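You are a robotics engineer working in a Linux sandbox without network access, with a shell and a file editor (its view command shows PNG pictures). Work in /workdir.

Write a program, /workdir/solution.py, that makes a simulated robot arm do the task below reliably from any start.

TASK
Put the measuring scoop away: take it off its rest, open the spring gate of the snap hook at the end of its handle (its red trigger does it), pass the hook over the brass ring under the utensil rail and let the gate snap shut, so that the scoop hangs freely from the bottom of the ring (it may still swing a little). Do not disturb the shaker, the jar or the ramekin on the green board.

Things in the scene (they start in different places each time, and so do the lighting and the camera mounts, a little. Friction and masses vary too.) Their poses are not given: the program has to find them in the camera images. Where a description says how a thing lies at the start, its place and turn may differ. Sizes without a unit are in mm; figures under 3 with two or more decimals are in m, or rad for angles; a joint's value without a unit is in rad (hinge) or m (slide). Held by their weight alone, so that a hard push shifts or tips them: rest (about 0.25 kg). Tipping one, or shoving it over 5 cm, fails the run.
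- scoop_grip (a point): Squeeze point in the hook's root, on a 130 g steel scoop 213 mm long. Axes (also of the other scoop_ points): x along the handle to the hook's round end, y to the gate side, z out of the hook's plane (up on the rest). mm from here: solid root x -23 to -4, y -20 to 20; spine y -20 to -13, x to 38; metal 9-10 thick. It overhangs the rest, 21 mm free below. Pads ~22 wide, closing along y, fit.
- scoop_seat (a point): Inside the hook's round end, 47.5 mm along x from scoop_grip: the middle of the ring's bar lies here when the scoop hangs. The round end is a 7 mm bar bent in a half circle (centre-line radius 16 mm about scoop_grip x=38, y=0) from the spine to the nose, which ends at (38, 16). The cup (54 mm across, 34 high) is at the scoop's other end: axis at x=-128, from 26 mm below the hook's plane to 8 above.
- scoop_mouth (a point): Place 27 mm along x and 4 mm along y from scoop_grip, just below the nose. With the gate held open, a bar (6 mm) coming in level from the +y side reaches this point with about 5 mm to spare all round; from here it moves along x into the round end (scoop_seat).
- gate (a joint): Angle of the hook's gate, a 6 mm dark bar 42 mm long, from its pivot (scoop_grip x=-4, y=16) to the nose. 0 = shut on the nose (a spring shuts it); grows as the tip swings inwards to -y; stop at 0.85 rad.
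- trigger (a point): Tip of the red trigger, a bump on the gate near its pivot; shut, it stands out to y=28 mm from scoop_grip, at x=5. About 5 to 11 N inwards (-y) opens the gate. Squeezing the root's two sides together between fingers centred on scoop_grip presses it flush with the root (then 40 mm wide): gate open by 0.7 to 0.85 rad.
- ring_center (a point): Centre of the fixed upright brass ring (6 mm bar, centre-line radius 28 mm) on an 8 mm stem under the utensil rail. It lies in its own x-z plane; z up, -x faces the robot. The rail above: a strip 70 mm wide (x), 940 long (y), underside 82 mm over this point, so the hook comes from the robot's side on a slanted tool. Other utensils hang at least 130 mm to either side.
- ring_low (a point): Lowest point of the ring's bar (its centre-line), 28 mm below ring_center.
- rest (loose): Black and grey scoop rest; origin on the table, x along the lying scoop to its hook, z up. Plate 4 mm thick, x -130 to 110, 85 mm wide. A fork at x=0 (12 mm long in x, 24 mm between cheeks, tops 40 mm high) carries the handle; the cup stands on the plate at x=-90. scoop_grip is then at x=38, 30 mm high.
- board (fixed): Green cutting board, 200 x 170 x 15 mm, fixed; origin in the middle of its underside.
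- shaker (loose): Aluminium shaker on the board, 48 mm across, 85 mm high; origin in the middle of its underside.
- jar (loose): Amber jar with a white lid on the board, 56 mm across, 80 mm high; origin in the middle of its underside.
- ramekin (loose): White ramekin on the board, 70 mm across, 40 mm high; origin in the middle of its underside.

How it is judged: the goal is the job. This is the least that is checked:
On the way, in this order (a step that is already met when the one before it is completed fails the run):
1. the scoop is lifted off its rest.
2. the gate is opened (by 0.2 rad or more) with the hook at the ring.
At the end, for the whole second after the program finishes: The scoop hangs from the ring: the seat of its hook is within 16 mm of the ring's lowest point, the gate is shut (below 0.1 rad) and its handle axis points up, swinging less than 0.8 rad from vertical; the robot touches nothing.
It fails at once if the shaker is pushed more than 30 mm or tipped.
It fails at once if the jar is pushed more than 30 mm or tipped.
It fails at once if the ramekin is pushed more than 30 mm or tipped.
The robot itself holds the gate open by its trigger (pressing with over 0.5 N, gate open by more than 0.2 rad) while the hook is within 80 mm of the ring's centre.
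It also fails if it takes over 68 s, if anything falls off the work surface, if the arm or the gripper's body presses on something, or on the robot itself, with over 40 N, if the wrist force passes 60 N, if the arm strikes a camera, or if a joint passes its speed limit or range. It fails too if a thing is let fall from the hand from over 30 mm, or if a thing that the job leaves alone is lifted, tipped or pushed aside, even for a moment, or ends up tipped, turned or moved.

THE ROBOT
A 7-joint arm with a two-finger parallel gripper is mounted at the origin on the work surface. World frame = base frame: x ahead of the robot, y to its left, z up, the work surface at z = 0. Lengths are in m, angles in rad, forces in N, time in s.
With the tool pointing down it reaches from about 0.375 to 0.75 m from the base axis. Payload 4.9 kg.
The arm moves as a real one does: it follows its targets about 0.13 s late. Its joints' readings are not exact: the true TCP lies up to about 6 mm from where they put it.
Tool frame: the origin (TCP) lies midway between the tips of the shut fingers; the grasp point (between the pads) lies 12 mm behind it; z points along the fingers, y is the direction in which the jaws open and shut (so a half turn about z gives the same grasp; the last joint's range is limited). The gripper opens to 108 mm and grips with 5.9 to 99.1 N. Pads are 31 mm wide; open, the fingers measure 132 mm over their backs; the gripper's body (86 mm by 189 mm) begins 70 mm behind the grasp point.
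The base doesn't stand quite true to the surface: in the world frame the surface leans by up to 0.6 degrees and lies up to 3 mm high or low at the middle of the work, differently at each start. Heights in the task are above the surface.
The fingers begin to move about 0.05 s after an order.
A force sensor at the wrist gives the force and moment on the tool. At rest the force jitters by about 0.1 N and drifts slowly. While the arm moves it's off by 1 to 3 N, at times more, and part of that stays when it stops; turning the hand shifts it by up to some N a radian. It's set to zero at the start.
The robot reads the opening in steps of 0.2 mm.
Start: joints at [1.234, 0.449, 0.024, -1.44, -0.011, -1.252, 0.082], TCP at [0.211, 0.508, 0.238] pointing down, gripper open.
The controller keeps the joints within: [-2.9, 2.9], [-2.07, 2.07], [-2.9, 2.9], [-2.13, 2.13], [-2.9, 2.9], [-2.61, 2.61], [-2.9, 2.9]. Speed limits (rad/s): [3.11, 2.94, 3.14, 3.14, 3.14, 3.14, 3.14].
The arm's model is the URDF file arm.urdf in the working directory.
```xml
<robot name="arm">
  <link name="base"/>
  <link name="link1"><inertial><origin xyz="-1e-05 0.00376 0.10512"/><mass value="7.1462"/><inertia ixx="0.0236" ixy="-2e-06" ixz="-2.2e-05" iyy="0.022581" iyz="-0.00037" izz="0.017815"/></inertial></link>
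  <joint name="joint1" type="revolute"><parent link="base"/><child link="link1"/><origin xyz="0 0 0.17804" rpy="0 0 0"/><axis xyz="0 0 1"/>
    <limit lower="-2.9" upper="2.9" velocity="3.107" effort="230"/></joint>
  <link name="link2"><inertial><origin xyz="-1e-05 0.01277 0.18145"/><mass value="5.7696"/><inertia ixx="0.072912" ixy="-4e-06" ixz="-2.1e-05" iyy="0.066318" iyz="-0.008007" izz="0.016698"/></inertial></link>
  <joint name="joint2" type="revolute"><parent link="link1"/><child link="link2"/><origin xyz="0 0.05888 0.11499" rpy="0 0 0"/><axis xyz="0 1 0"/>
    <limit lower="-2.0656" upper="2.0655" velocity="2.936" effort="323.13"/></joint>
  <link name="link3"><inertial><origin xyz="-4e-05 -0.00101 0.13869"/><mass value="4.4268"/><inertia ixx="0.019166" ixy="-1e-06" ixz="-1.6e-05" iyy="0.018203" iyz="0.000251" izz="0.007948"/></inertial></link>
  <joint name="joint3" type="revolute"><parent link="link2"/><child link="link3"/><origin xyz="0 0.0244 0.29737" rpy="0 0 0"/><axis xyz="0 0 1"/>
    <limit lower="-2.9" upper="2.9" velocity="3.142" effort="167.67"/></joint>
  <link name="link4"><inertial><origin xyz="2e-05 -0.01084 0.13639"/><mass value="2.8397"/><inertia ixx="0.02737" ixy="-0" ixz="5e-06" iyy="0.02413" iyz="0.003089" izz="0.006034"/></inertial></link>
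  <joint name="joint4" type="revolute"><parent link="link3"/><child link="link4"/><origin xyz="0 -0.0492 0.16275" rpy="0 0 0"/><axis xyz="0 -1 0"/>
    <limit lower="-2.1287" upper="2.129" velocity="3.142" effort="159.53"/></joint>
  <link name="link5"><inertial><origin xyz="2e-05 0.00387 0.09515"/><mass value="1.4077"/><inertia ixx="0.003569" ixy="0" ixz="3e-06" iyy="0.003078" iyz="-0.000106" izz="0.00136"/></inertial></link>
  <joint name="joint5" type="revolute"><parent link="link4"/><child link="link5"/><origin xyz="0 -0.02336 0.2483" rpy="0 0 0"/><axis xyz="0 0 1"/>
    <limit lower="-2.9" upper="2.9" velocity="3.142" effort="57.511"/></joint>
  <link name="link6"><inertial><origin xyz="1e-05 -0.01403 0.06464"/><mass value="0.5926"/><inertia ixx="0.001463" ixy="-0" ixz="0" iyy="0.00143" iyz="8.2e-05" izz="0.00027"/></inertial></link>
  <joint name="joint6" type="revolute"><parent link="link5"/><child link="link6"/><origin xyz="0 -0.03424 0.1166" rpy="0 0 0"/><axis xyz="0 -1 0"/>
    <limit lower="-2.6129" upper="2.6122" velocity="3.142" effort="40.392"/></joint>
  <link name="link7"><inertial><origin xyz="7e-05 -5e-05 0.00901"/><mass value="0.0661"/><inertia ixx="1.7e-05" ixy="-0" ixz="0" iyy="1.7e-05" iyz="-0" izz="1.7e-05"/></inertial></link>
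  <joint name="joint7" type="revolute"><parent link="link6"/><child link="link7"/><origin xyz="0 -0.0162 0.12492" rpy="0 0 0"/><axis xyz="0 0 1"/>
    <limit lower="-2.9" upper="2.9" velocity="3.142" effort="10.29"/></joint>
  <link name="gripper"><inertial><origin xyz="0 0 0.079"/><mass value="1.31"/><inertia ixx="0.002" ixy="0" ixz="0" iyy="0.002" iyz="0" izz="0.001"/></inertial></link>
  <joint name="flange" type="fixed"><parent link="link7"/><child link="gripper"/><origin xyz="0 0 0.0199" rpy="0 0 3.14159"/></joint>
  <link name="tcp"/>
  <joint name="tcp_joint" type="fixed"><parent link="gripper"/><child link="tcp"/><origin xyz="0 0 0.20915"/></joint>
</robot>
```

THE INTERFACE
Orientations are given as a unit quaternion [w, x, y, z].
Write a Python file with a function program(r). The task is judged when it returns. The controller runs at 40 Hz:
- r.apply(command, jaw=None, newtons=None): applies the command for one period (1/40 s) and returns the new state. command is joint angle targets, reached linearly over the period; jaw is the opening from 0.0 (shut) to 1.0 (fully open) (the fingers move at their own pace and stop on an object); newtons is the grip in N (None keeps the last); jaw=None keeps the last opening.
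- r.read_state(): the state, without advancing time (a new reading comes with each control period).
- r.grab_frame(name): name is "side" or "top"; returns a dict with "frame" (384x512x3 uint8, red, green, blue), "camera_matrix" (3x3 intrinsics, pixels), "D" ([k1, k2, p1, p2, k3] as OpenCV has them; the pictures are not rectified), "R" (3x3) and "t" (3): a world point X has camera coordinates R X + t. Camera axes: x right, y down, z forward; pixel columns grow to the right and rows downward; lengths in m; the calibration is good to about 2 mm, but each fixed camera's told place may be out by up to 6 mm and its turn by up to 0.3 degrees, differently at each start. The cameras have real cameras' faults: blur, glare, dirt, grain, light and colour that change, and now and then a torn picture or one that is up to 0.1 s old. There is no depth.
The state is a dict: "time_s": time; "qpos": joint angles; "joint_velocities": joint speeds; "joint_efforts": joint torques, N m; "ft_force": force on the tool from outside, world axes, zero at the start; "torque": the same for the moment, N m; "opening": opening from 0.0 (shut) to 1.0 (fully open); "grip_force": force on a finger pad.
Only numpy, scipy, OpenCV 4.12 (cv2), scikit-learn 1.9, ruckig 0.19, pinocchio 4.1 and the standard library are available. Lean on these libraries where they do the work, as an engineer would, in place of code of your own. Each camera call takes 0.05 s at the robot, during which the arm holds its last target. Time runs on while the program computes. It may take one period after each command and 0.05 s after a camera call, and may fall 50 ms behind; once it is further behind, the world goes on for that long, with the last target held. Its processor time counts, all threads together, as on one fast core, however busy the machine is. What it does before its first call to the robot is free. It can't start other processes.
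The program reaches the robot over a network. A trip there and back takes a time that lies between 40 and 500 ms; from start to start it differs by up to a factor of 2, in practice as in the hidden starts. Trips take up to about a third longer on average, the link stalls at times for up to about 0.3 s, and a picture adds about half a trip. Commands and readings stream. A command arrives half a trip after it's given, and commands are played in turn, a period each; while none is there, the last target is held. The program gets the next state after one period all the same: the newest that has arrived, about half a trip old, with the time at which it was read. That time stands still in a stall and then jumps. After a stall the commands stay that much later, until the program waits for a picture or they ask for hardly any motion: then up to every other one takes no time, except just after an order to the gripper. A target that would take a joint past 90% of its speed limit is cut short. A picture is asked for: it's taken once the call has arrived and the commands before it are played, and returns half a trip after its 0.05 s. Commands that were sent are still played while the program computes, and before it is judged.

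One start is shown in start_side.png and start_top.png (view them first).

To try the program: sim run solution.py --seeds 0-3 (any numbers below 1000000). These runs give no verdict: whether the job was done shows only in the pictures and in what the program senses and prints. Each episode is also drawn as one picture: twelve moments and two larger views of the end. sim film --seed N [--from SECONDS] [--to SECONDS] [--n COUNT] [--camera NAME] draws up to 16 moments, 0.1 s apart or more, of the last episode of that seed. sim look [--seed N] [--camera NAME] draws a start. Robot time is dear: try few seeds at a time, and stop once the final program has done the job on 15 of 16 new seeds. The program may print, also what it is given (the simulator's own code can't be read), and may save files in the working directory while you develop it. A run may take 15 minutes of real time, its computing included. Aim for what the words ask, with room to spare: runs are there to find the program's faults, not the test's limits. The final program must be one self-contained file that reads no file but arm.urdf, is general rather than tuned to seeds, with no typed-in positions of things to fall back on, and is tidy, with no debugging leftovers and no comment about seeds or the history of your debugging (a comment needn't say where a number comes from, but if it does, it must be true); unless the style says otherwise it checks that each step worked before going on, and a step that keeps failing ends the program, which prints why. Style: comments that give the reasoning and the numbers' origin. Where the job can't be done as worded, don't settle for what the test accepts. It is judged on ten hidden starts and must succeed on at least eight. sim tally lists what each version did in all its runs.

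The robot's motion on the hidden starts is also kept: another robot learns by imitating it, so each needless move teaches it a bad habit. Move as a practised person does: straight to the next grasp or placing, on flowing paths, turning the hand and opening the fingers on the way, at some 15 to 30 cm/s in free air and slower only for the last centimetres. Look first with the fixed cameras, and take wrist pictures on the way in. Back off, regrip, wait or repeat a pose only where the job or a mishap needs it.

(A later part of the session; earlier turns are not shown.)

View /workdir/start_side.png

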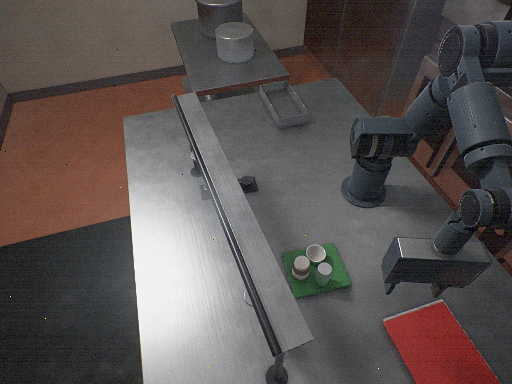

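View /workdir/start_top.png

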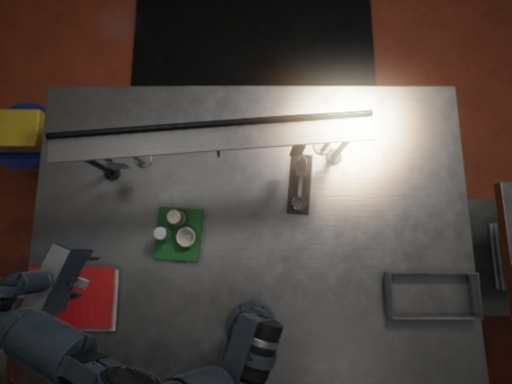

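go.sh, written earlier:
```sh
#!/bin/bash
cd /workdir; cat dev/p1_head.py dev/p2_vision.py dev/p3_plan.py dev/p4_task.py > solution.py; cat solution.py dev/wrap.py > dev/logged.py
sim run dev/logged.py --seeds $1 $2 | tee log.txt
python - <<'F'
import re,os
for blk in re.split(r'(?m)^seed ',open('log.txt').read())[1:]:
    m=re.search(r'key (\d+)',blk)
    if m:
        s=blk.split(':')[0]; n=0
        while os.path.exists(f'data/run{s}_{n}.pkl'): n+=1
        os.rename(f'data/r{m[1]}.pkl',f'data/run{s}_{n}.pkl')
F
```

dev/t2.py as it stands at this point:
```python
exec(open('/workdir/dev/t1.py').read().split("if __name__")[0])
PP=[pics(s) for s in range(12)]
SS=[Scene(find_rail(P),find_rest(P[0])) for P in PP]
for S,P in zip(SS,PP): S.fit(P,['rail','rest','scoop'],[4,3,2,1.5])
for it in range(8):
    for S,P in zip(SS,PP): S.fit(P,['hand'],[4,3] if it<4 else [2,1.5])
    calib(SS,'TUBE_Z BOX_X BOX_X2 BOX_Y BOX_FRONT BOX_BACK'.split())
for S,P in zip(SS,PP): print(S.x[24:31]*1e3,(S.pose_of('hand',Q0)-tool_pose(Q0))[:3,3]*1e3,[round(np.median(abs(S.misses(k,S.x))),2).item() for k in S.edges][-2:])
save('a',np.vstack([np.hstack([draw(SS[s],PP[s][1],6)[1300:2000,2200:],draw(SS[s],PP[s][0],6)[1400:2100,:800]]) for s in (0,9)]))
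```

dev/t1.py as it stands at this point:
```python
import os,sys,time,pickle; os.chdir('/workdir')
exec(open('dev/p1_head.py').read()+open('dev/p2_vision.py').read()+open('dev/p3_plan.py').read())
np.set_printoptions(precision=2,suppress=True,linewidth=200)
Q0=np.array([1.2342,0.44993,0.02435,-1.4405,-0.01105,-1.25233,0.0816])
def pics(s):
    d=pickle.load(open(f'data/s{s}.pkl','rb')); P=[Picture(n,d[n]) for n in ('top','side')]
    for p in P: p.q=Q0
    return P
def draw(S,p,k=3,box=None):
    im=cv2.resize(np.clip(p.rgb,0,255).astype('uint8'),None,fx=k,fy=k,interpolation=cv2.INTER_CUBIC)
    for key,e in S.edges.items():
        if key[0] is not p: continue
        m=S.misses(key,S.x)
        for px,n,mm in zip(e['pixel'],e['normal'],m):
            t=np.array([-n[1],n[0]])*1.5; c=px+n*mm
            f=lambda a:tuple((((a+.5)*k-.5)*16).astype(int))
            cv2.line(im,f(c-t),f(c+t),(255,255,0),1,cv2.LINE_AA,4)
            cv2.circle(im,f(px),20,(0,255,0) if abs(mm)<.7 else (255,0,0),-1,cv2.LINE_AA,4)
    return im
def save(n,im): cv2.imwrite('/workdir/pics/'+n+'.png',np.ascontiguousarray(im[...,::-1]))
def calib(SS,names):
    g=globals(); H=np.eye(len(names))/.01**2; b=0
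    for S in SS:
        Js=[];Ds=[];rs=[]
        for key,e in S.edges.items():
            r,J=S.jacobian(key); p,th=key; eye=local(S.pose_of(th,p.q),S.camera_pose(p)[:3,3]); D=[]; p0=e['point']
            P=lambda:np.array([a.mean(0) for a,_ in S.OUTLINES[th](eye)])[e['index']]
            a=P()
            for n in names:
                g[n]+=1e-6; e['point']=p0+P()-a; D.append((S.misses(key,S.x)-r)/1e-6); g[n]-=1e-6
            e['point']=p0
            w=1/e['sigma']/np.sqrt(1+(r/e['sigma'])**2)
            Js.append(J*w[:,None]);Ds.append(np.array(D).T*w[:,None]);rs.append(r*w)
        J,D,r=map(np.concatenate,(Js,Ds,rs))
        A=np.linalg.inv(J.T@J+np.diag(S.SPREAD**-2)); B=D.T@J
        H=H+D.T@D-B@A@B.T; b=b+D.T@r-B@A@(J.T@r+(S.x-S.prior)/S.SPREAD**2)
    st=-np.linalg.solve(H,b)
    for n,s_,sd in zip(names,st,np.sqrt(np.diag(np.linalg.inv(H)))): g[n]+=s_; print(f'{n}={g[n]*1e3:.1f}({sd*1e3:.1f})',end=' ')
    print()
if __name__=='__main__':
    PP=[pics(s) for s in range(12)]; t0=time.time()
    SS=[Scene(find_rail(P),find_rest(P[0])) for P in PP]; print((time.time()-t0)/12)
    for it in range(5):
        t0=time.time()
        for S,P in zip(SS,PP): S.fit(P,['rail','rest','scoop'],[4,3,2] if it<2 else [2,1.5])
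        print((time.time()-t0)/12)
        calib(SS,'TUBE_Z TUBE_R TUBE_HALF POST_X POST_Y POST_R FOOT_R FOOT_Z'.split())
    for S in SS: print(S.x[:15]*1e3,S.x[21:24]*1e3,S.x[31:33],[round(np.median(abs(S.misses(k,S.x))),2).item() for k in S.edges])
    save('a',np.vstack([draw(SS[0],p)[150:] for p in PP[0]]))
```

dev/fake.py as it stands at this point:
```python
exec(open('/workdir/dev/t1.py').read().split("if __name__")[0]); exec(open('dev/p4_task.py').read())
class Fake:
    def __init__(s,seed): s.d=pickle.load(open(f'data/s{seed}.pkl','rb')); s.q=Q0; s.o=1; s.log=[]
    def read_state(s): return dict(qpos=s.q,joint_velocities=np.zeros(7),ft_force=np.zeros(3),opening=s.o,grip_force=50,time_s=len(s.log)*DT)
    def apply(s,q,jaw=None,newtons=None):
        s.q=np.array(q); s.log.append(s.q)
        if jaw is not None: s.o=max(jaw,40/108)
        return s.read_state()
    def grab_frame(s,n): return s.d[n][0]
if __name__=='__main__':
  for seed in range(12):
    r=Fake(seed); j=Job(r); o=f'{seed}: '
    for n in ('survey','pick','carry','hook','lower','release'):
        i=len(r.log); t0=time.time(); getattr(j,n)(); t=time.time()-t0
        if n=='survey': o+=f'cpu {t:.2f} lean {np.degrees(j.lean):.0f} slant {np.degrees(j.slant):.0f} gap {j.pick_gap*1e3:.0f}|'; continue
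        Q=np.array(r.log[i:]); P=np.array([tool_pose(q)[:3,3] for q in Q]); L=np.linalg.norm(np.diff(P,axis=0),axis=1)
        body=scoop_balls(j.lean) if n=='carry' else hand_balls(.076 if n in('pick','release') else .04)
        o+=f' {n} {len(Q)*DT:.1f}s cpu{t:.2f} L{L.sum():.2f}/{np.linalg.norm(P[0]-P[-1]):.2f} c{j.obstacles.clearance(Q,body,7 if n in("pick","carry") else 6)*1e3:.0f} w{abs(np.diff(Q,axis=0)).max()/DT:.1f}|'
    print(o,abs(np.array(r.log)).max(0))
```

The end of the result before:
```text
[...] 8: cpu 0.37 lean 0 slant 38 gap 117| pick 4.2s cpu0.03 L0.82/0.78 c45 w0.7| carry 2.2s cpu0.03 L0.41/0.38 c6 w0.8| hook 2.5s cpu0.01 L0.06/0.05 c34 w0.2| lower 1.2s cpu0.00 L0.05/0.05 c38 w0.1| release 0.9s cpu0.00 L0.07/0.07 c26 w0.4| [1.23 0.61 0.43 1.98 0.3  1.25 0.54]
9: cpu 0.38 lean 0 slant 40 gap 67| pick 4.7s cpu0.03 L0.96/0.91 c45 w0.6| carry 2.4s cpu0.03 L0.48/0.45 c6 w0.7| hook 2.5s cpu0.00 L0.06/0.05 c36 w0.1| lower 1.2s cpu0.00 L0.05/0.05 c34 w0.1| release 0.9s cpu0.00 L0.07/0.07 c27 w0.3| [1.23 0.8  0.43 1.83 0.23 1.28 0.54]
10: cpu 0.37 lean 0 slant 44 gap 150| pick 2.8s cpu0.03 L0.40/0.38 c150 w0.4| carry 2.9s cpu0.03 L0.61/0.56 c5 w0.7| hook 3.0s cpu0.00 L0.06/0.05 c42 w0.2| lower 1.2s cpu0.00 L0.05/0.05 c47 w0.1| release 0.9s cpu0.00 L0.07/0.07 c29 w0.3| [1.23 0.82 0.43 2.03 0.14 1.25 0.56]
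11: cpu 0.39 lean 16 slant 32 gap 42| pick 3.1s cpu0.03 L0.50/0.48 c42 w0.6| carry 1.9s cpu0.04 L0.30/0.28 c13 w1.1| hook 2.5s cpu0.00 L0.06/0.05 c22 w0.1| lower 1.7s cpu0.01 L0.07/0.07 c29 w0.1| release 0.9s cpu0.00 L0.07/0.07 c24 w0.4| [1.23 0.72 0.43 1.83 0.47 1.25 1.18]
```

```bash
cd /workdir; dev/go.sh 1-2; ls pics
```

```text
seed 1: ran (11.92 s, 0.4 s of it while the program computed)
  peaks (forces smoothed over 0.04 s; joint_speed as a share of its limit): {'wrist_N': 15.3, 'joint_speed': 0.36}
  printed:
    Stopped: the hook struck the ring
    key 041887 survey@0.0 pick@1.0 sight_hand@3.3 carry@5.5 sight_hand@7.5 hook@8.3 end 10.5
    {'lean': 0.0, 'slant': 0.698, 'ring_y': -0.014, 'pick_gap': 0.048}
    pick: dF 4.2 jaw 75.9; sight_hand: dF 3.8 jaw 40.7; carry: dF 6.4 jaw 40.7; sight_hand: dF 0.6 jaw 40.7; hook: dF 8.3 jaw 40.7; 
seed 2: ran (12.16 s, 0.39 s of it while the program computed)
  peaks (forces smoothed over 0.04 s; joint_speed as a share of its limit): {'wrist_N': 28.49, 'joint_speed': 0.24}
  printed:
    Stopped: the hook struck the ring
    key 694688 survey@0.0 pick@1.0 sight_hand@4.4 carry@6.7 sight_hand@8.8 hook@9.5 end 10.6
    {'lean': 0.0, 'slant': 0.768, 'ring_y': 0.043, 'pick_gap': 0.162}
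    pick: dF 3.4 jaw 75.9; sight_hand: dF 4.4 jaw 38.8; carry: dF 5.3 jaw 38.5; sight_hand: dF 1.0 jaw 38.5; hook: dF 8.6 jaw 38.5; 
seed 1 drawn, picture: /workdir/pics/film_14_1.png
seed 2 drawn, picture: /workdir/pics/film_14_2.png
2 run
a.png
b.png
film_14_1.png
film_14_2.png
look_1.png
look_2.png
look_3.png
look_4.png
m_side0.png
m_side1.png
m_top0.png
m_top1.png
```

View /workdir/pics/film_14_1.png

```bash
cd /workdir/dev; cat > tr.py <<'E'
import sys
exec(open('/workdir/dev/t1.py').read().split("if __name__")[0])
d=pickle.load(open(f'data/run{sys.argv[1]}.pkl','rb')); t0,t1=map(float,sys.argv[2:4]); st=int(sys.argv[4]) if len(sys.argv)>4 else 2
np.set_printoptions(precision=1,suppress=True)
for q,s in d['states'][::st]:
    if t0<=s['time_s']<=t1: print('%.2f'%s['time_s'],tool_pose(q)[:3,3]*1e3,(tool_pose(s['qpos'])-tool_pose(q))[:3,3]*1e3,s['ft_force'],np.round(s['torque'],2).tolist(),'%.1f %.1f'%(s['opening']*108,s['grip_force']))
E
python tr.py 1_0 3 11 3; echo; python tr.py 2_0 5.5 11 3
```

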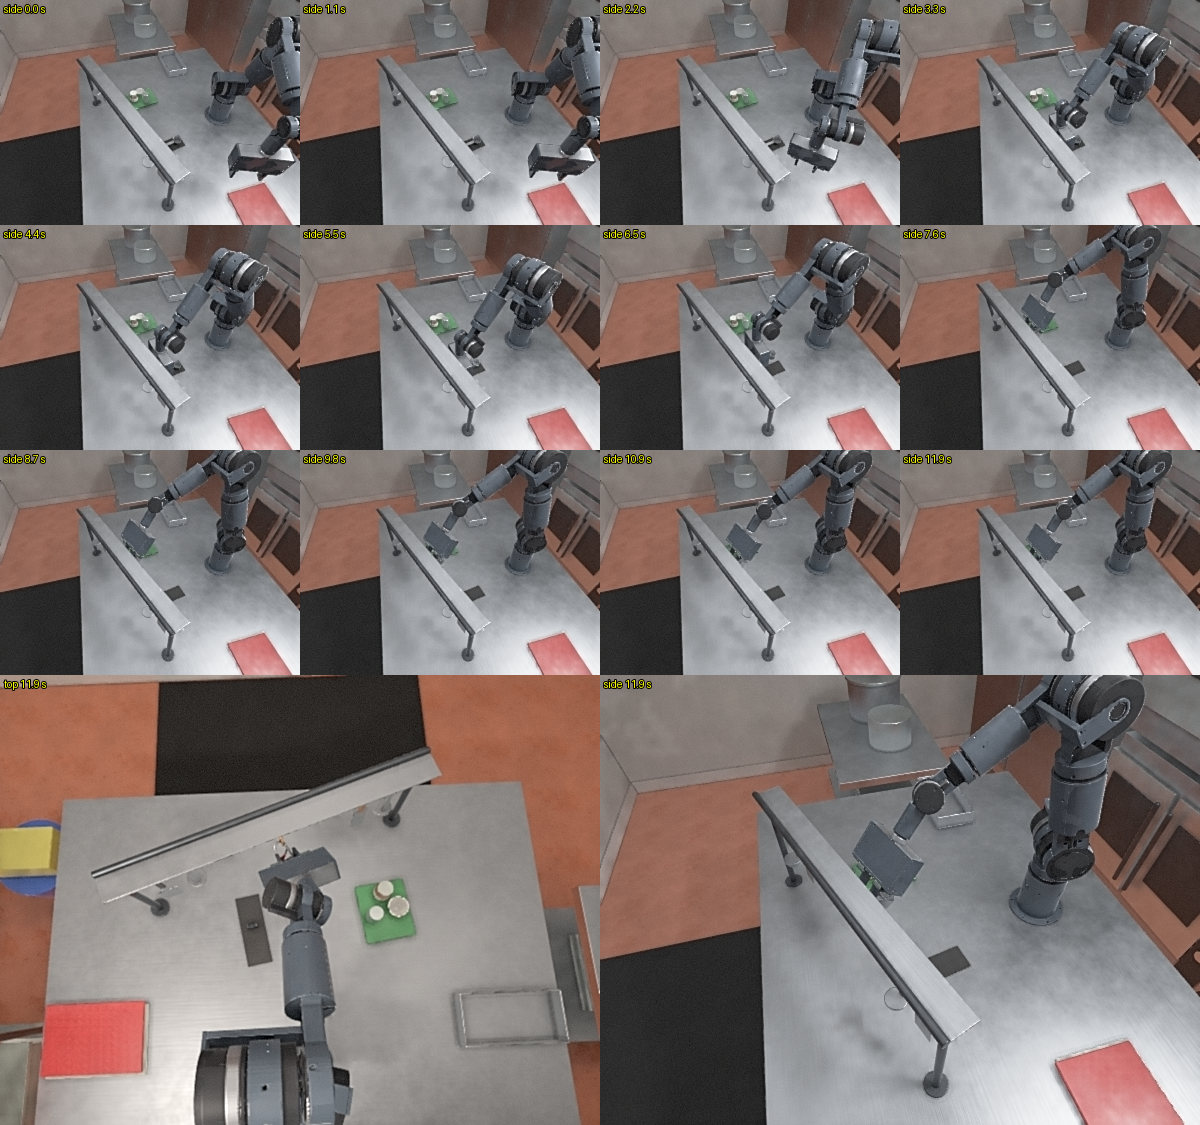

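```text
3.06 [483.  173.9  61. ] [-16.9  33.4  17.1] [-2.4 -2.1 -1.3] [-0.07, -0.07, -0.0] 75.9 0.0
3.13 [484.4 170.5  59.1] [-11.5  23.4  12.5] [-3.1 -1.1  0.7] [-0.07, -0.08, -0.0] 75.9 0.0
3.21 [485.1 168.7  58.2] [-7.1 14.5  8.1] [-0.9 -1.5 -2.4] [-0.09, -0.06, 0.01] 75.9 0.0
3.28 [485.3 168.3  57.9] [-3.9  7.4  4.5] [-1.7 -0.6 -0.8] [-0.1, -0.05, -0.02] 75.9 0.0
3.35 [485.3 168.3  57.9] [-2.   3.3  2.3] [-3.1 -1.6 -0.5] [-0.09, -0.02, -0.03] 75.9 0.0
3.43 [485.3 168.3  57.9] [-0.7  0.9  0.9] [-2.3 -0.7  0.2] [-0.05, -0.02, -0.01] 75.9 0.0
3.51 [485.3 168.3  57.9] [-0.3  0.5  0.4] [-2.7 -0.3 -0.1] [-0.03, -0.0, -0.02] 75.9 0.0
4.01 [485.3 168.3  57.6] [-0.   0.2  0.3] [-2.6  0.1 -0.2] [-0.03, 0.01, -0.01] 75.9 0.0
4.09 [485.3 168.3  56.1] [-0.   0.1  1.9] [-2.5  0.  -0.1] [-0.03, -0.01, -0.01] 75.9 0.0
4.17 [485.3 168.3  52.6] [0.  0.  5.3] [-2.7 -0.2 -0.1] [-0.01, -0.01, -0.01] 75.9 0.0
4.24 [485.3 168.3  47.4] [ 0.1  0.1 10.2] [-2.4 -0.1  0.1] [-0.03, 0.0, -0.01] 75.9 0.0
4.31 [485.3 168.3  41.4] [ 0.2  0.1 15.2] [-2.1 -0.4  0.3] [-0.03, 0.01, -0.01] 75.9 0.0
4.39 [485.3 168.3  35.4] [ 0.4  0.2 18.4] [-2.7 -0.3  1.4] [-0.02, -0.01, -0.02] 75.9 0.0
4.47 [485.3 168.3  29.4] [ 0.3  0.1 19.8] [-2.3 -0.1  0.3] [-0.03, -0.01, 0.0] 75.9 0.0
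4.54 [485.3 168.3  24. ] [ 0.1  0.  19.4] [-1.9 -0.3  0.8] [-0.02, -0.01, -0.01] 75.9 0.0
4.61 [485.3 168.3  20.2] [-0.1 -0.  17.7] [-1.8 -0.5  0.5] [-0.03, -0.01, -0.02] 75.9 0.0
4.69 [485.3 168.3  18.4] [-0.3 -0.1 12.8] [-1.8 -1.2 -0.7] [-0.01, 0.0, -0.01] 75.9 0.0
4.77 [485.3 168.3  17.9] [-0.3 -0.1  7.7] [-2.1 -0.5 -0.3] [-0.02, -0.01, -0.02] 75.9 0.0
4.82 [485.3 168.3  17.9] [-0.4 -0.2  4.6] [-2.5 -0.1 -0.5] [-0.02, -0.0, -0.01] 75.9 0.0
4.92 [485.3 168.3  17.9] [-0.5 -0.2  0.9] [-2.5 -0.2 -0.5] [-0.03, -0.0, -0.01] 75.9 0.0
4.99 [485.3 168.3  17.9] [-0.3 -0.1  0.1] [-2.7 -0.6  0. ] [-0.01, -0.01, 0.0] 75.9 0.0
5.07 [485.3 168.3  17.9] [-0. -0.  0.] [-2.6 -0.6  0.2] [-0.02, -0.01, 0.0] 75.9 0.0
5.14 [485.3 168.3  17.9] [0.1 0.  0. ] [-2.4 -0.5  0.2] [-0.04, -0.0, 0.01] 75.9 0.0
5.19 [485.3 168.3  17.9] [0.1 0.  0. ] [-2.5 -0.4  0.3] [-0.01, -0.02, -0.01] 75.0 0.0
5.28 [485.3 168.3  17.9] [0. 0. 0.] [-2.6 -0.3 -0. ] [-0.01, -0.02, -0.02] 65.8 0.0
5.35 [485.3 168.3  17.9] [0. 0. 0.] [-2.5 -0.3 -0. ] [-0.04, -0.02, -0.01] 57.4 0.1
5.44 [485.3 168.3  17.9] [0.1 0.1 0. ] [-1.9  3.1 -0.1] [0.65, -0.06, -0.38] 45.6 40.6
5.52 [485.3 168.3  17.9] [ 0.2 -0.  -0. ] [-2.4 -0.5  0.9] [0.04, -0.05, -0.04] 40.7 42.9
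5.58 [485.3 168.3  18.6] [ 0.2 -0.  -0.7] [-2.4  0.1  0.9] [0.07, -0.08, -0.01] 40.7 42.8
5.67 [485.3 168.3  20.9] [ 0.2 -0.  -2.9] [-2.4 -0.   0.9] [0.08, -0.07, -0.03] 40.7 42.8
5.73 [485.3 168.3  24.2] [ 0.2 -0.  -6.3] [-2.1  0.   0.8] [0.1, -0.09, -0.03] 40.7 42.8
5.81 [485.3 168.3  29.6] [ -0.1  -0.1 -11.5] [-2.5 -0.3 -1.5] [0.01, -0.1, -0.01] 40.7 42.8
5.88 [485.3 168.3  37.1] [ -0.9  -0.5 -17.7] [-2.8 -0.4 -2.3] [-0.01, -0.08, -0.01] 40.7 42.8
5.97 [485.3 168.3  46.4] [ -1.   -0.5 -23.6] [-3.5 -0.5 -2.6] [-0.01, -0.1, -0.0] 40.7 42.8
6.04 [485.3 168.3  57.9] [ -0.7  -0.4 -29.9] [-2.4 -1.  -1.8] [-0.01, -0.14, 0.01] 40.7 42.8
6.12 [489.9 163.4  70.7] [ -5.1   4.6 -35.5] [-2.3  0.5 -2.3] [0.01, -0.11, -0.02] 40.7 42.8
6.19 [498.2 154.3  83.7] [-13.3  13.9 -39.4] [-2.5  0.9 -2.2] [0.02, -0.12, -0.01] 40.7 42.8
6.26 [508.5 142.1  97.3] [-23.   26.2 -43.2] [-2.8  1.3 -1. ] [0.09, -0.02, -0.03] 40.7 42.8
6.31 [519.4 127.8 110.4] [-32.2  39.5 -48.2] [-3.1  1.2 -2.5] [0.16, 0.01, -0.01] 40.7 42.8
6.38 [530.6 112.  121.8] [-37.4  49.7 -46.9] [-3.9  1.6 -2.5] [0.13, -0.01, -0.02] 40.7 42.8
6.49 [542.1  95.1 131.3] [-36.   51.1 -37. ] [-3.1 -0.5 -3.1] [0.0, 0.06, -0.0] 40.7 42.8
6.57 [553.6  77.8 139.7] [-36.1  54.8 -31.8] [-3.6  1.  -1. ] [-0.05, 0.03, -0.02] 40.7 42.8
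6.64 [565.1  60.3 148.1] [-36.2  56.8 -28.1] [-3.4 -1.1 -1.5] [-0.11, 0.1, -0.02] 40.7 42.8
6.71 [576.2  43.1 157.3] [-37.4  59.3 -28. ] [-4.9 -3.6  0.9] [-0.17, 0.15, -0.01] 40.7 42.8
6.78 [587.2  26.2 167.4] [-38.2  60.7 -30.1] [-4.1  0.  -3.1] [-0.23, 0.21, -0.01] 40.7 42.8
6.86 [598.1  10.1 178.6] [-36.6  57.1 -31.9] [-2.6  1.  -3. ] [-0.3, 0.32, -0.02] 40.7 42.8
6.93 [609.1  -4.4 190.9] [-36.4  53.9 -35.4] [-5.6 -0.6 -2.7] [-0.31, 0.39, -0.01] 40.7 42.8
7.02 [619.9 -14.3 204.2] [-35.1  44.8 -38. ] [-3.5 -1.2 -3.2] [-0.36, 0.5, -0.02] 40.7 42.8
7.09 [629.6 -18.  217.1] [-34.   32.1 -40.1] [-3.2 -0.9 -2.9] [-0.43, 0.56, -0.05] 40.7 42.8
7.15 [637.3 -17.4 227.9] [-33.8  20.2 -42.1] [-3.9  1.3 -2.7] [-0.42, 0.66, -0.04] 40.7 42.7
7.23 [642.7 -15.2 235.7] [-27.8   5.2 -36.5] [-3.4 -3.1 -4.8] [-0.46, 0.75, -0.07] 40.7 42.7
7.32 [645.8 -13.4 240.5] [-20.  -4. -27.] [-3.8 -3.4 -2.9] [-0.46, 0.79, -0.08] 40.7 42.7
7.39 [647.5 -12.2 243. ] [-13.4  -6.7 -17.8] [-3.5 -2.7 -2.7] [-0.4, 0.81, -0.06] 40.7 42.7
7.47 [648.2 -11.7 244.2] [-8.  -5.9 -9.9] [-1.9 -1.7 -0.9] [-0.34, 0.83, -0.03] 40.7 42.7
7.53 [648.3 -11.6 244.4] [-4.8 -4.4 -5.1] [-3.4 -1.2 -2.8] [-0.32, 0.85, 0.02] 40.7 42.7
7.61 [648.3 -11.6 244.4] [-1.9 -2.3 -1.1] [-3.  -0.7 -3. ] [-0.32, 0.89, -0.0] 40.7 42.7
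7.69 [648.3 -11.6 244.4] [-0.7 -0.9  0.1] [-3.  -1.2 -2.9] [-0.33, 0.93, -0.0] 40.7 42.7
7.77 [648.3 -11.6 244.4] [-0.3 -0.2  0.2] [-2.9 -0.9 -2.7] [-0.32, 0.98, -0.0] 40.7 42.7
8.32 [648.3 -11.6 244.4] [-0.   0.   0.1] [-3.2 -0.9 -3. ] [-0.35, 0.97, -0.0] 40.7 42.7
8.39 [648.2 -11.3 244.4] [ 0.1 -0.3  0. ] [-2.9 -0.9 -2.9] [-0.34, 0.95, -0.02] 40.7 42.7
8.45 [647.9 -10.5 244.4] [ 0.4 -1.1  0. ] [-2.9 -0.7 -3. ] [-0.33, 0.97, -0.0] 40.7 42.7
8.54 [647.6  -9.5 244.4] [ 0.7 -2.1 -0. ] [-3.  -0.7 -3. ] [-0.32, 0.97, -0.03] 40.7 42.7
8.62 [647.2  -8.4 244.4] [ 1.  -3.2 -0.1] [-3.  -0.9 -3. ] [-0.36, 0.95, -0.01] 40.7 42.7
8.69 [646.8  -7.4 244.4] [ 1.2 -3.7 -0.5] [-3.1 -1.2 -3.2] [-0.34, 0.95, -0.02] 40.7 42.7
8.76 [646.4  -6.3 244.4] [ 1.3 -3.5 -0.8] [-2.6 -0.8 -3. ] [-0.34, 0.97, -0.0] 40.7 42.7
8.84 [646.1  -5.2 244.4] [ 1.2 -3.1 -0.8] [-2.9 -1.1 -2.9] [-0.34, 0.96, 0.0] 40.7 42.7
8.92 [645.6  -4.  244.4] [ 1.3 -3.4 -0.5] [-3.6 -0.6 -3.1] [-0.35, 0.96, -0.01] 40.7 42.7
8.96 [645.   -2.2 244.4] [ 1.7 -4.6 -0.4] [-3.3 -0.8 -3. ] [-0.35, 0.95, -0.02] 40.7 42.7
9.07 [644.2  -0.1 244.4] [ 1.9 -5.3 -0.2] [-3.1 -0.7 -3. ] [-0.34, 0.97, -0.01] 40.7 42.7
9.14 [643.5   2.1 244.4] [ 2.3 -6.3 -0.1] [-2.9 -0.7 -2.8] [-0.34, 0.96, -0.01] 40.7 42.7
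9.21 [642.8   4.2 244.5] [ 2.5 -7.1 -0.1] [-2.9 -1.  -2.5] [-0.35, 0.95, -0.01] 40.7 42.7
9.28 [642.    6.3 244.5] [ 2.7 -7.6 -0.1] [-3.  -0.6 -2.9] [-0.36, 0.96, -0.02] 40.7 42.7
9.37 [641.2   8.4 244.5] [ 3.5 -8.   0.7] [ 0.5 -4.4 -0.8] [-0.65, 0.16, -0.74] 40.7 42.3
9.44 [640.5  10.5 244.5] [ 4.2 -8.4  1.5] [ 2.6 -3.4  1.2] [-0.4, -0.45, -0.86] 40.7 42.2
9.52 [639.7  12.6 244.4] [ 4.5 -7.9  1.9] [ 2.1 -0.3  1.4] [0.07, -0.4, -0.33] 40.7 42.6
9.57 [638.8  14.7 244.4] [ 3.9 -7.3  1.4] [-2.1  0.9 -1.1] [-0.17, 0.73, 0.05] 40.7 42.7
9.67 [638.   16.8 244.3] [ 2.  -6.3 -0.3] [-3.1 -0.8 -3.4] [-0.34, 1.02, 0.01] 40.7 42.7
9.73 [637.1  18.9 244.2] [ 2.3 -6.9 -0.4] [-2.7 -0.9 -2.9] [-0.35, 0.97, -0.01] 40.7 42.7
9.82 [636.2  20.9 244. ] [ 2.7 -6.8  0. ] [-2.5 -1.  -2.4] [-0.34, 0.95, -0.01] 40.7 42.7
9.88 [635.1  22.9 243.8] [ 3.  -7.   0.3] [-2.9 -1.  -2.8] [-0.33, 0.97, -0.02] 40.7 42.7
9.97 [634.   24.8 243.4] [ 3.3 -6.6  0.7] [-3.3 -0.8 -3.4] [-0.35, 0.95, -0.02] 40.7 42.7
10.04 [632.6  26.5 242.8] [ 3.8 -6.2  1.2] [-2.4 -1.1 -2.8] [-0.33, 0.96, -0.01] 40.7 42.7
10.12 [631.   27.8 241.9] [ 4.4 -5.5  1.9] [-2.7 -1.1 -2.7] [-0.33, 0.96, -0.02] 40.7 42.7
10.18 [629.2  28.6 240.8] [ 5.2 -4.6  2.7] [-2.9 -0.4 -2.1] [-0.33, 0.94, -0.0] 40.7 42.7
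10.26 [627.4  29.1 239.5] [ 5.7 -3.3  3.5] [-2.5 -0.7 -2.4] [-0.3, 0.94, -0.0] 40.7 42.7
10.34 [625.6  29.2 238.2] [ 5.8 -2.4  4. ] [-2.4 -1.  -2.8] [-0.32, 0.94, -0.0] 40.7 42.7
10.42 [623.9  29.2 236.8] [ 6.1 -1.9  4.4] [-0.8 -4.2 -2.3] [-0.77, 0.47, -0.66] 40.7 42.4
10.48 [622.1  29.2 235.4] [ 7.4 -2.   5.7] [ 2.4 -6.6 -1. ] [-1.05, -0.04, -1.16] 40.7 42.1

5.52 [ 471.2 -203.4   39.9] [ 1.  -0.3 15. ] [-1.4 -0.7  0.9] [-0.05, -0.02, -0.01] 75.9 0.0
5.59 [ 471.2 -203.4   33.9] [ 1.1 -0.3 17.9] [-1.5  0.3  0.8] [-0.01, -0.01, -0.0] 75.9 0.0
5.67 [ 471.2 -203.4   27.9] [ 0.7 -0.2 18.8] [-0.7 -1.  -0.6] [-0.02, 0.01, -0.02] 75.9 0.0
5.74 [ 471.2 -203.4   22.4] [ 0.2 -0.1 18.2] [-0.3 -1.   0.4] [-0.04, 0.01, -0.01] 75.9 0.0
5.82 [ 471.2 -203.4   18.7] [-0.1 -0.1 15.7] [-0.7 -0.6 -0.7] [-0.02, 0.01, 0.0] 75.9 0.0
5.89 [ 471.2 -203.4   16.8] [-0.2 -0.  11.5] [-0.5 -1.6  0.2] [-0.02, -0.01, -0.01] 75.9 0.0
5.97 [ 471.2 -203.4   16.4] [-0.3  0.1  6.6] [-1.6 -0.2 -0.4] [-0.03, 0.0, -0.02] 75.9 0.0
6.03 [ 471.2 -203.4   16.4] [-0.5  0.1  3.1] [-1.6 -0.   0.3] [-0.02, -0.0, -0.02] 75.9 0.0
6.11 [ 471.2 -203.4   16.4] [-0.4  0.1  0.8] [-1.  -0.5 -0.4] [-0.04, -0.0, -0.0] 75.9 0.0
6.19 [ 471.2 -203.4   16.4] [-0.2  0.   0.1] [-1.1 -0.5 -0. ] [-0.04, -0.0, -0.01] 75.9 0.0
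6.27 [ 471.2 -203.4   16.4] [ 0.  -0.   0.1] [-0.7 -0.8  0.2] [-0.04, 0.01, -0.01] 75.9 0.0
6.33 [ 471.2 -203.4   16.4] [ 0.1 -0.1  0.1] [-0.8 -0.7 -0. ] [-0.04, -0.01, -0.0] 75.9 0.0
6.42 [ 471.2 -203.4   16.4] [ 0.1 -0.1  0.1] [-0.7 -0.7 -0. ] [-0.04, 0.0, -0.02] 70.7 0.0
6.49 [ 471.2 -203.4   16.4] [ 0.1 -0.   0.1] [-0.9 -0.6  0.3] [-0.03, 0.0, -0.01] 61.6 0.0
6.56 [ 471.2 -203.4   16.4] [ 0.1 -0.1  0.1] [-0.2 -1.1 -0.4] [-0.16, -0.1, -0.02] 52.9 0.3
6.64 [ 471.2 -203.4   16.4] [ 0.1 -0.1  0.1] [-1.1 -1.6 -0.3] [-0.15, -0.0, 0.03] 42.3 15.5
6.70 [ 471.2 -203.4   16.4] [ 0.1 -0.1  0. ] [-0.4  0.1 -0.2] [0.1, -0.04, -0.05] 38.5 43.8
6.78 [ 471.2 -203.4   17.1] [ 0.1 -0.1 -0.7] [-0.8 -0.5 -0.3] [0.04, -0.01, -0.03] 38.5 43.8
6.87 [ 471.2 -203.4   19.3] [ 0.1 -0.1 -2.9] [-0.7 -0.4 -0.1] [0.06, -0.03, -0.02] 38.5 43.8
6.94 [ 471.2 -203.4   22.7] [ 0.1 -0.1 -6.3] [-0.7 -0.2 -0.2] [0.05, -0.03, -0.03] 38.5 43.8
7.02 [ 471.2 -203.4   28.1] [ -0.1   0.  -11.5] [-0.2 -0.7 -1.2] [-0.04, -0.08, 0.01] 38.5 43.8
7.08 [ 471.2 -203.4   35.6] [ -0.8   0.2 -18.1] [-0.6 -0.4 -1.7] [-0.03, -0.04, -0.01] 38.5 43.8
7.17 [ 471.2 -203.4   44.8] [ -1.1   0.3 -23.7] [-0.2 -0.3 -2. ] [0.01, -0.1, -0.02] 38.5 43.8
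7.23 [ 471.2 -203.4   56.4] [ -0.8   0.3 -30.7] [-1.  -0.6 -1.9] [0.0, -0.15, -0.02] 38.5 43.7
7.31 [ 477.3 -201.3   69.3] [ -6.6  -2.  -36.7] [-0.9 -0.7 -1.7] [-0.02, -0.14, -0.02] 38.5 43.7
7.39 [ 488.3 -197.1   82.9] [-17.3  -6.2 -40.9] [-1.6 -0.5 -2.6] [-0.03, -0.13, -0.0] 38.5 43.7
7.47 [ 502.  -191.1   97.5] [-30.5 -12.2 -44.9] [-1.2 -1.3 -2.1] [-0.03, -0.02, -0.03] 38.5 43.7
7.54 [ 517.1 -183.5  111.9] [-41.2 -19.4 -47. ] [-1.8 -0.9 -1.8] [-0.11, 0.03, -0.01] 38.5 43.7
7.62 [ 532.9 -174.   124.9] [-48.  -26.  -46.4] [-1.1 -2.3 -0.6] [-0.06, 0.05, -0.01] 38.5 43.7
7.69 [ 549.2 -162.7  135.4] [-52.2 -31.8 -42.7] [-1.5 -1.3 -2.4] [-0.02, 0.06, -0.01] 38.5 43.7
7.77 [ 565.9 -150.2  143.8] [-54.1 -37.3 -36.4] [-3.3 -0.4 -2.3] [0.01, 0.14, -0.01] 38.5 43.7
7.84 [ 582.5 -137.2  151.8] [-54.4 -41.6 -30.3] [-3.  -4.  -2.5] [0.0, 0.15, -0.03] 38.5 43.7
7.92 [ 598.7 -124.6  160.9] [-54.3 -43.6 -27.7] [-2.  -1.9 -0.5] [0.01, 0.24, -0.02] 38.5 43.7
7.98 [ 614.4 -112.2  171.3] [-55.4 -45.3 -29.6] [-2.2  0.1  0. ] [0.03, 0.32, -0.02] 38.5 43.7
8.06 [629.5 -99.8 182.4] [-54.1 -44.8 -32.5] [-1.6 -0.5 -0. ] [0.07, 0.4, -0.01] 38.5 43.7
8.14 [644.1 -87.3 194. ] [-50.9 -43.  -34.7] [-1.  -0.6 -0.8] [0.07, 0.5, 0.01] 38.5 43.7
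8.22 [657.8 -74.6 205.5] [-48.9 -43.  -36.5] [-1.8 -1.3 -2. ] [0.08, 0.6, -0.02] 38.5 43.7
8.29 [669.6 -62.8 216.2] [-45.4 -42.4 -36.3] [-2.6 -0.1 -2.1] [0.05, 0.66, -0.0] 38.5 43.7
8.37 [678.8 -52.6 225.3] [-39.9 -40.1 -34. ] [-1.4 -0.9 -1.7] [0.03, 0.75, 0.0] 38.5 43.7
8.43 [685.8 -44.3 232.7] [-34.4 -37.2 -31.1] [ 0.  -1.6 -2.4] [0.04, 0.81, 0.01] 38.5 43.7
8.49 [690.7 -38.1 238.3] [-29.4 -33.8 -28.1] [ 0.6 -2.2 -2.3] [0.04, 0.85, -0.0] 38.5 43.7
8.57 [693.5 -34.3 241.7] [-21.6 -26.2 -21.4] [ 0.1 -0.7 -2.5] [0.05, 0.9, 0.02] 38.5 43.6
8.66 [695.1 -32.2 243.6] [-13.  -16.6 -13.1] [ 0.1  0.2 -2.4] [0.04, 0.95, 0.03] 38.5 43.6
8.73 [695.7 -31.3 244.4] [ -7.8 -10.3  -7.4] [ 0.9 -0.6 -3.2] [0.03, 0.99, 0.03] 38.5 43.6
8.80 [695.8 -31.2 244.5] [-4.3 -5.8 -3.6] [-0.7 -0.2 -0.9] [0.02, 1.02, 0.03] 38.5 43.6
8.88 [695.8 -31.2 244.5] [-1.8 -2.5 -1. ] [-1.2 -0.3 -1.6] [-0.0, 1.05, 0.02] 38.5 43.6
8.97 [695.8 -31.2 244.5] [-0.7 -1.1 -0.1] [-1.2 -0.5 -2.2] [-0.02, 1.08, 0.01] 38.5 43.6
9.04 [695.8 -31.2 244.5] [-0.3 -0.7  0.2] [-1.  -0.7 -1.9] [-0.04, 1.1, -0.0] 38.5 43.6
9.57 [695.8 -31.1 244.5] [ 0.  -0.2  0.4] [-0.9 -0.5 -1.9] [-0.03, 1.1, -0.01] 38.5 43.6
9.62 [695.8 -30.4 244.6] [ 0.  -0.8  0.3] [-1.2 -0.7 -2.1] [-0.04, 1.1, 0.0] 38.5 43.6
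9.62 [695.7 -29.4 244.6] [ 0.1 -1.9  0.2] [-1.2 -0.7 -2.1] [-0.04, 1.1, 0.0] 38.5 43.6
9.79 [695.7 -28.3 244.6] [ 0.1 -2.7  0. ] [-1.2 -0.7 -1.7] [-0.04, 1.11, -0.01] 38.5 43.6
9.87 [695.7 -27.2 244.6] [ 0.2 -3.5 -0. ] [-1.3 -0.8 -2. ] [-0.06, 1.1, -0.03] 38.5 43.6
9.95 [695.6 -26.1 244.6] [ 0.2 -3.8 -0.1] [-1.2 -0.7 -2.2] [-0.02, 1.11, -0.01] 38.5 43.6
10.03 [695.6 -25.  244.6] [ 0.2 -4.3 -0.1] [-1.3 -0.3 -1.6] [-0.05, 1.11, -0.01] 38.5 43.6
10.10 [695.5 -23.8 244.6] [ 0.1 -4.6 -0.2] [-1.1 -0.8 -2.2] [-0.04, 1.1, -0.01] 38.5 43.6
10.18 [695.5 -22.3 244.6] [ 0.  -5.  -0.3] [-1.1 -0.6 -1.9] [-0.04, 1.11, -0.01] 38.5 43.6
10.24 [695.4 -20.2 244.6] [ 0.  -6.1 -0.3] [-1.3 -1.  -1.7] [-0.03, 1.1, 0.0] 38.5 43.6
10.32 [695.3 -18.  244.7] [-0.  -7.  -0.4] [-0.8 -1.  -2.3] [-0.05, 1.11, 0.0] 38.5 43.6
10.40 [695.3 -15.9 244.7] [-0.1 -8.1 -0.5] [-1.4 -0.7 -2.1] [-0.06, 1.11, -0.01] 38.5 43.6
10.47 [695.2 -13.7 244.7] [-0.  -9.  -0.5] [-1.3 -0.9 -2.3] [-0.06, 1.12, -0.01] 38.5 43.6
10.55 [695.1 -11.5 244.7] [ 0.1 -9.5 -0.3] [-0.9 -0.5 -2.2] [-0.04, 1.11, -0.01] 38.5 43.6
10.62 [695.   -9.4 244.7] [  0.2 -10.   -0.2] [-1.  -7.8 -2.7] [-1.07, 1.23, -1.21] 38.5 43.0
```

```bash
cd /workdir/dev; cat > an.py <<'E'
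exec(open('/workdir/dev/t1.py').read().split("if __name__")[0]); exec(open('dev/p4_task.py').read())
def looks(name):
    d=pickle.load(open(f'data/run{name}.pkl','rb')); out=[]; tops=[]
    for n,f,s in d['frames']:
        if n=='top': tops.append(f)
        else:
            P=[Picture('top',tops),Picture('side',[f])]; tops=[]
            for p in P: p.q=np.array(s['qpos'])
            out.append(P)
    P=out[0]; S=Scene(find_rail(P),find_rest(P[0])); S.fit(P,['rail','rest','scoop'],[4,3,2,1.5])
    return S,out,d
def zoom(S,p,k=6,w=64,z=-.1,raw=False):
    c=p.project(place(tool_pose(p.q),[0,0,z])).astype(int); im=np.pad(draw(S,p,k),((w*k,w*k),(w*k,w*k),(0,0)))
    return im[c[1]*k:(c[1]+2*w)*k,c[0]*k:(c[0]+2*w)*k]
E
cat > t5.py <<'E'
exec(open('/workdir/dev/an.py').read())
rows=[]
for n in ('1_0','2_0'):
    S,L,d=looks(n)
    rows.append(np.hstack([zoom(S,p,4,48) for P in L[1:] for p in P]))
    rows.append(np.hstack([zoom(S,L[2][0],8,48,-.03)[:500],zoom(S,L[2][1],8,48)[150:650]]))
save('a',np.vstack(rows))
E
python t5.py
```

View /workdir/pics/a.png

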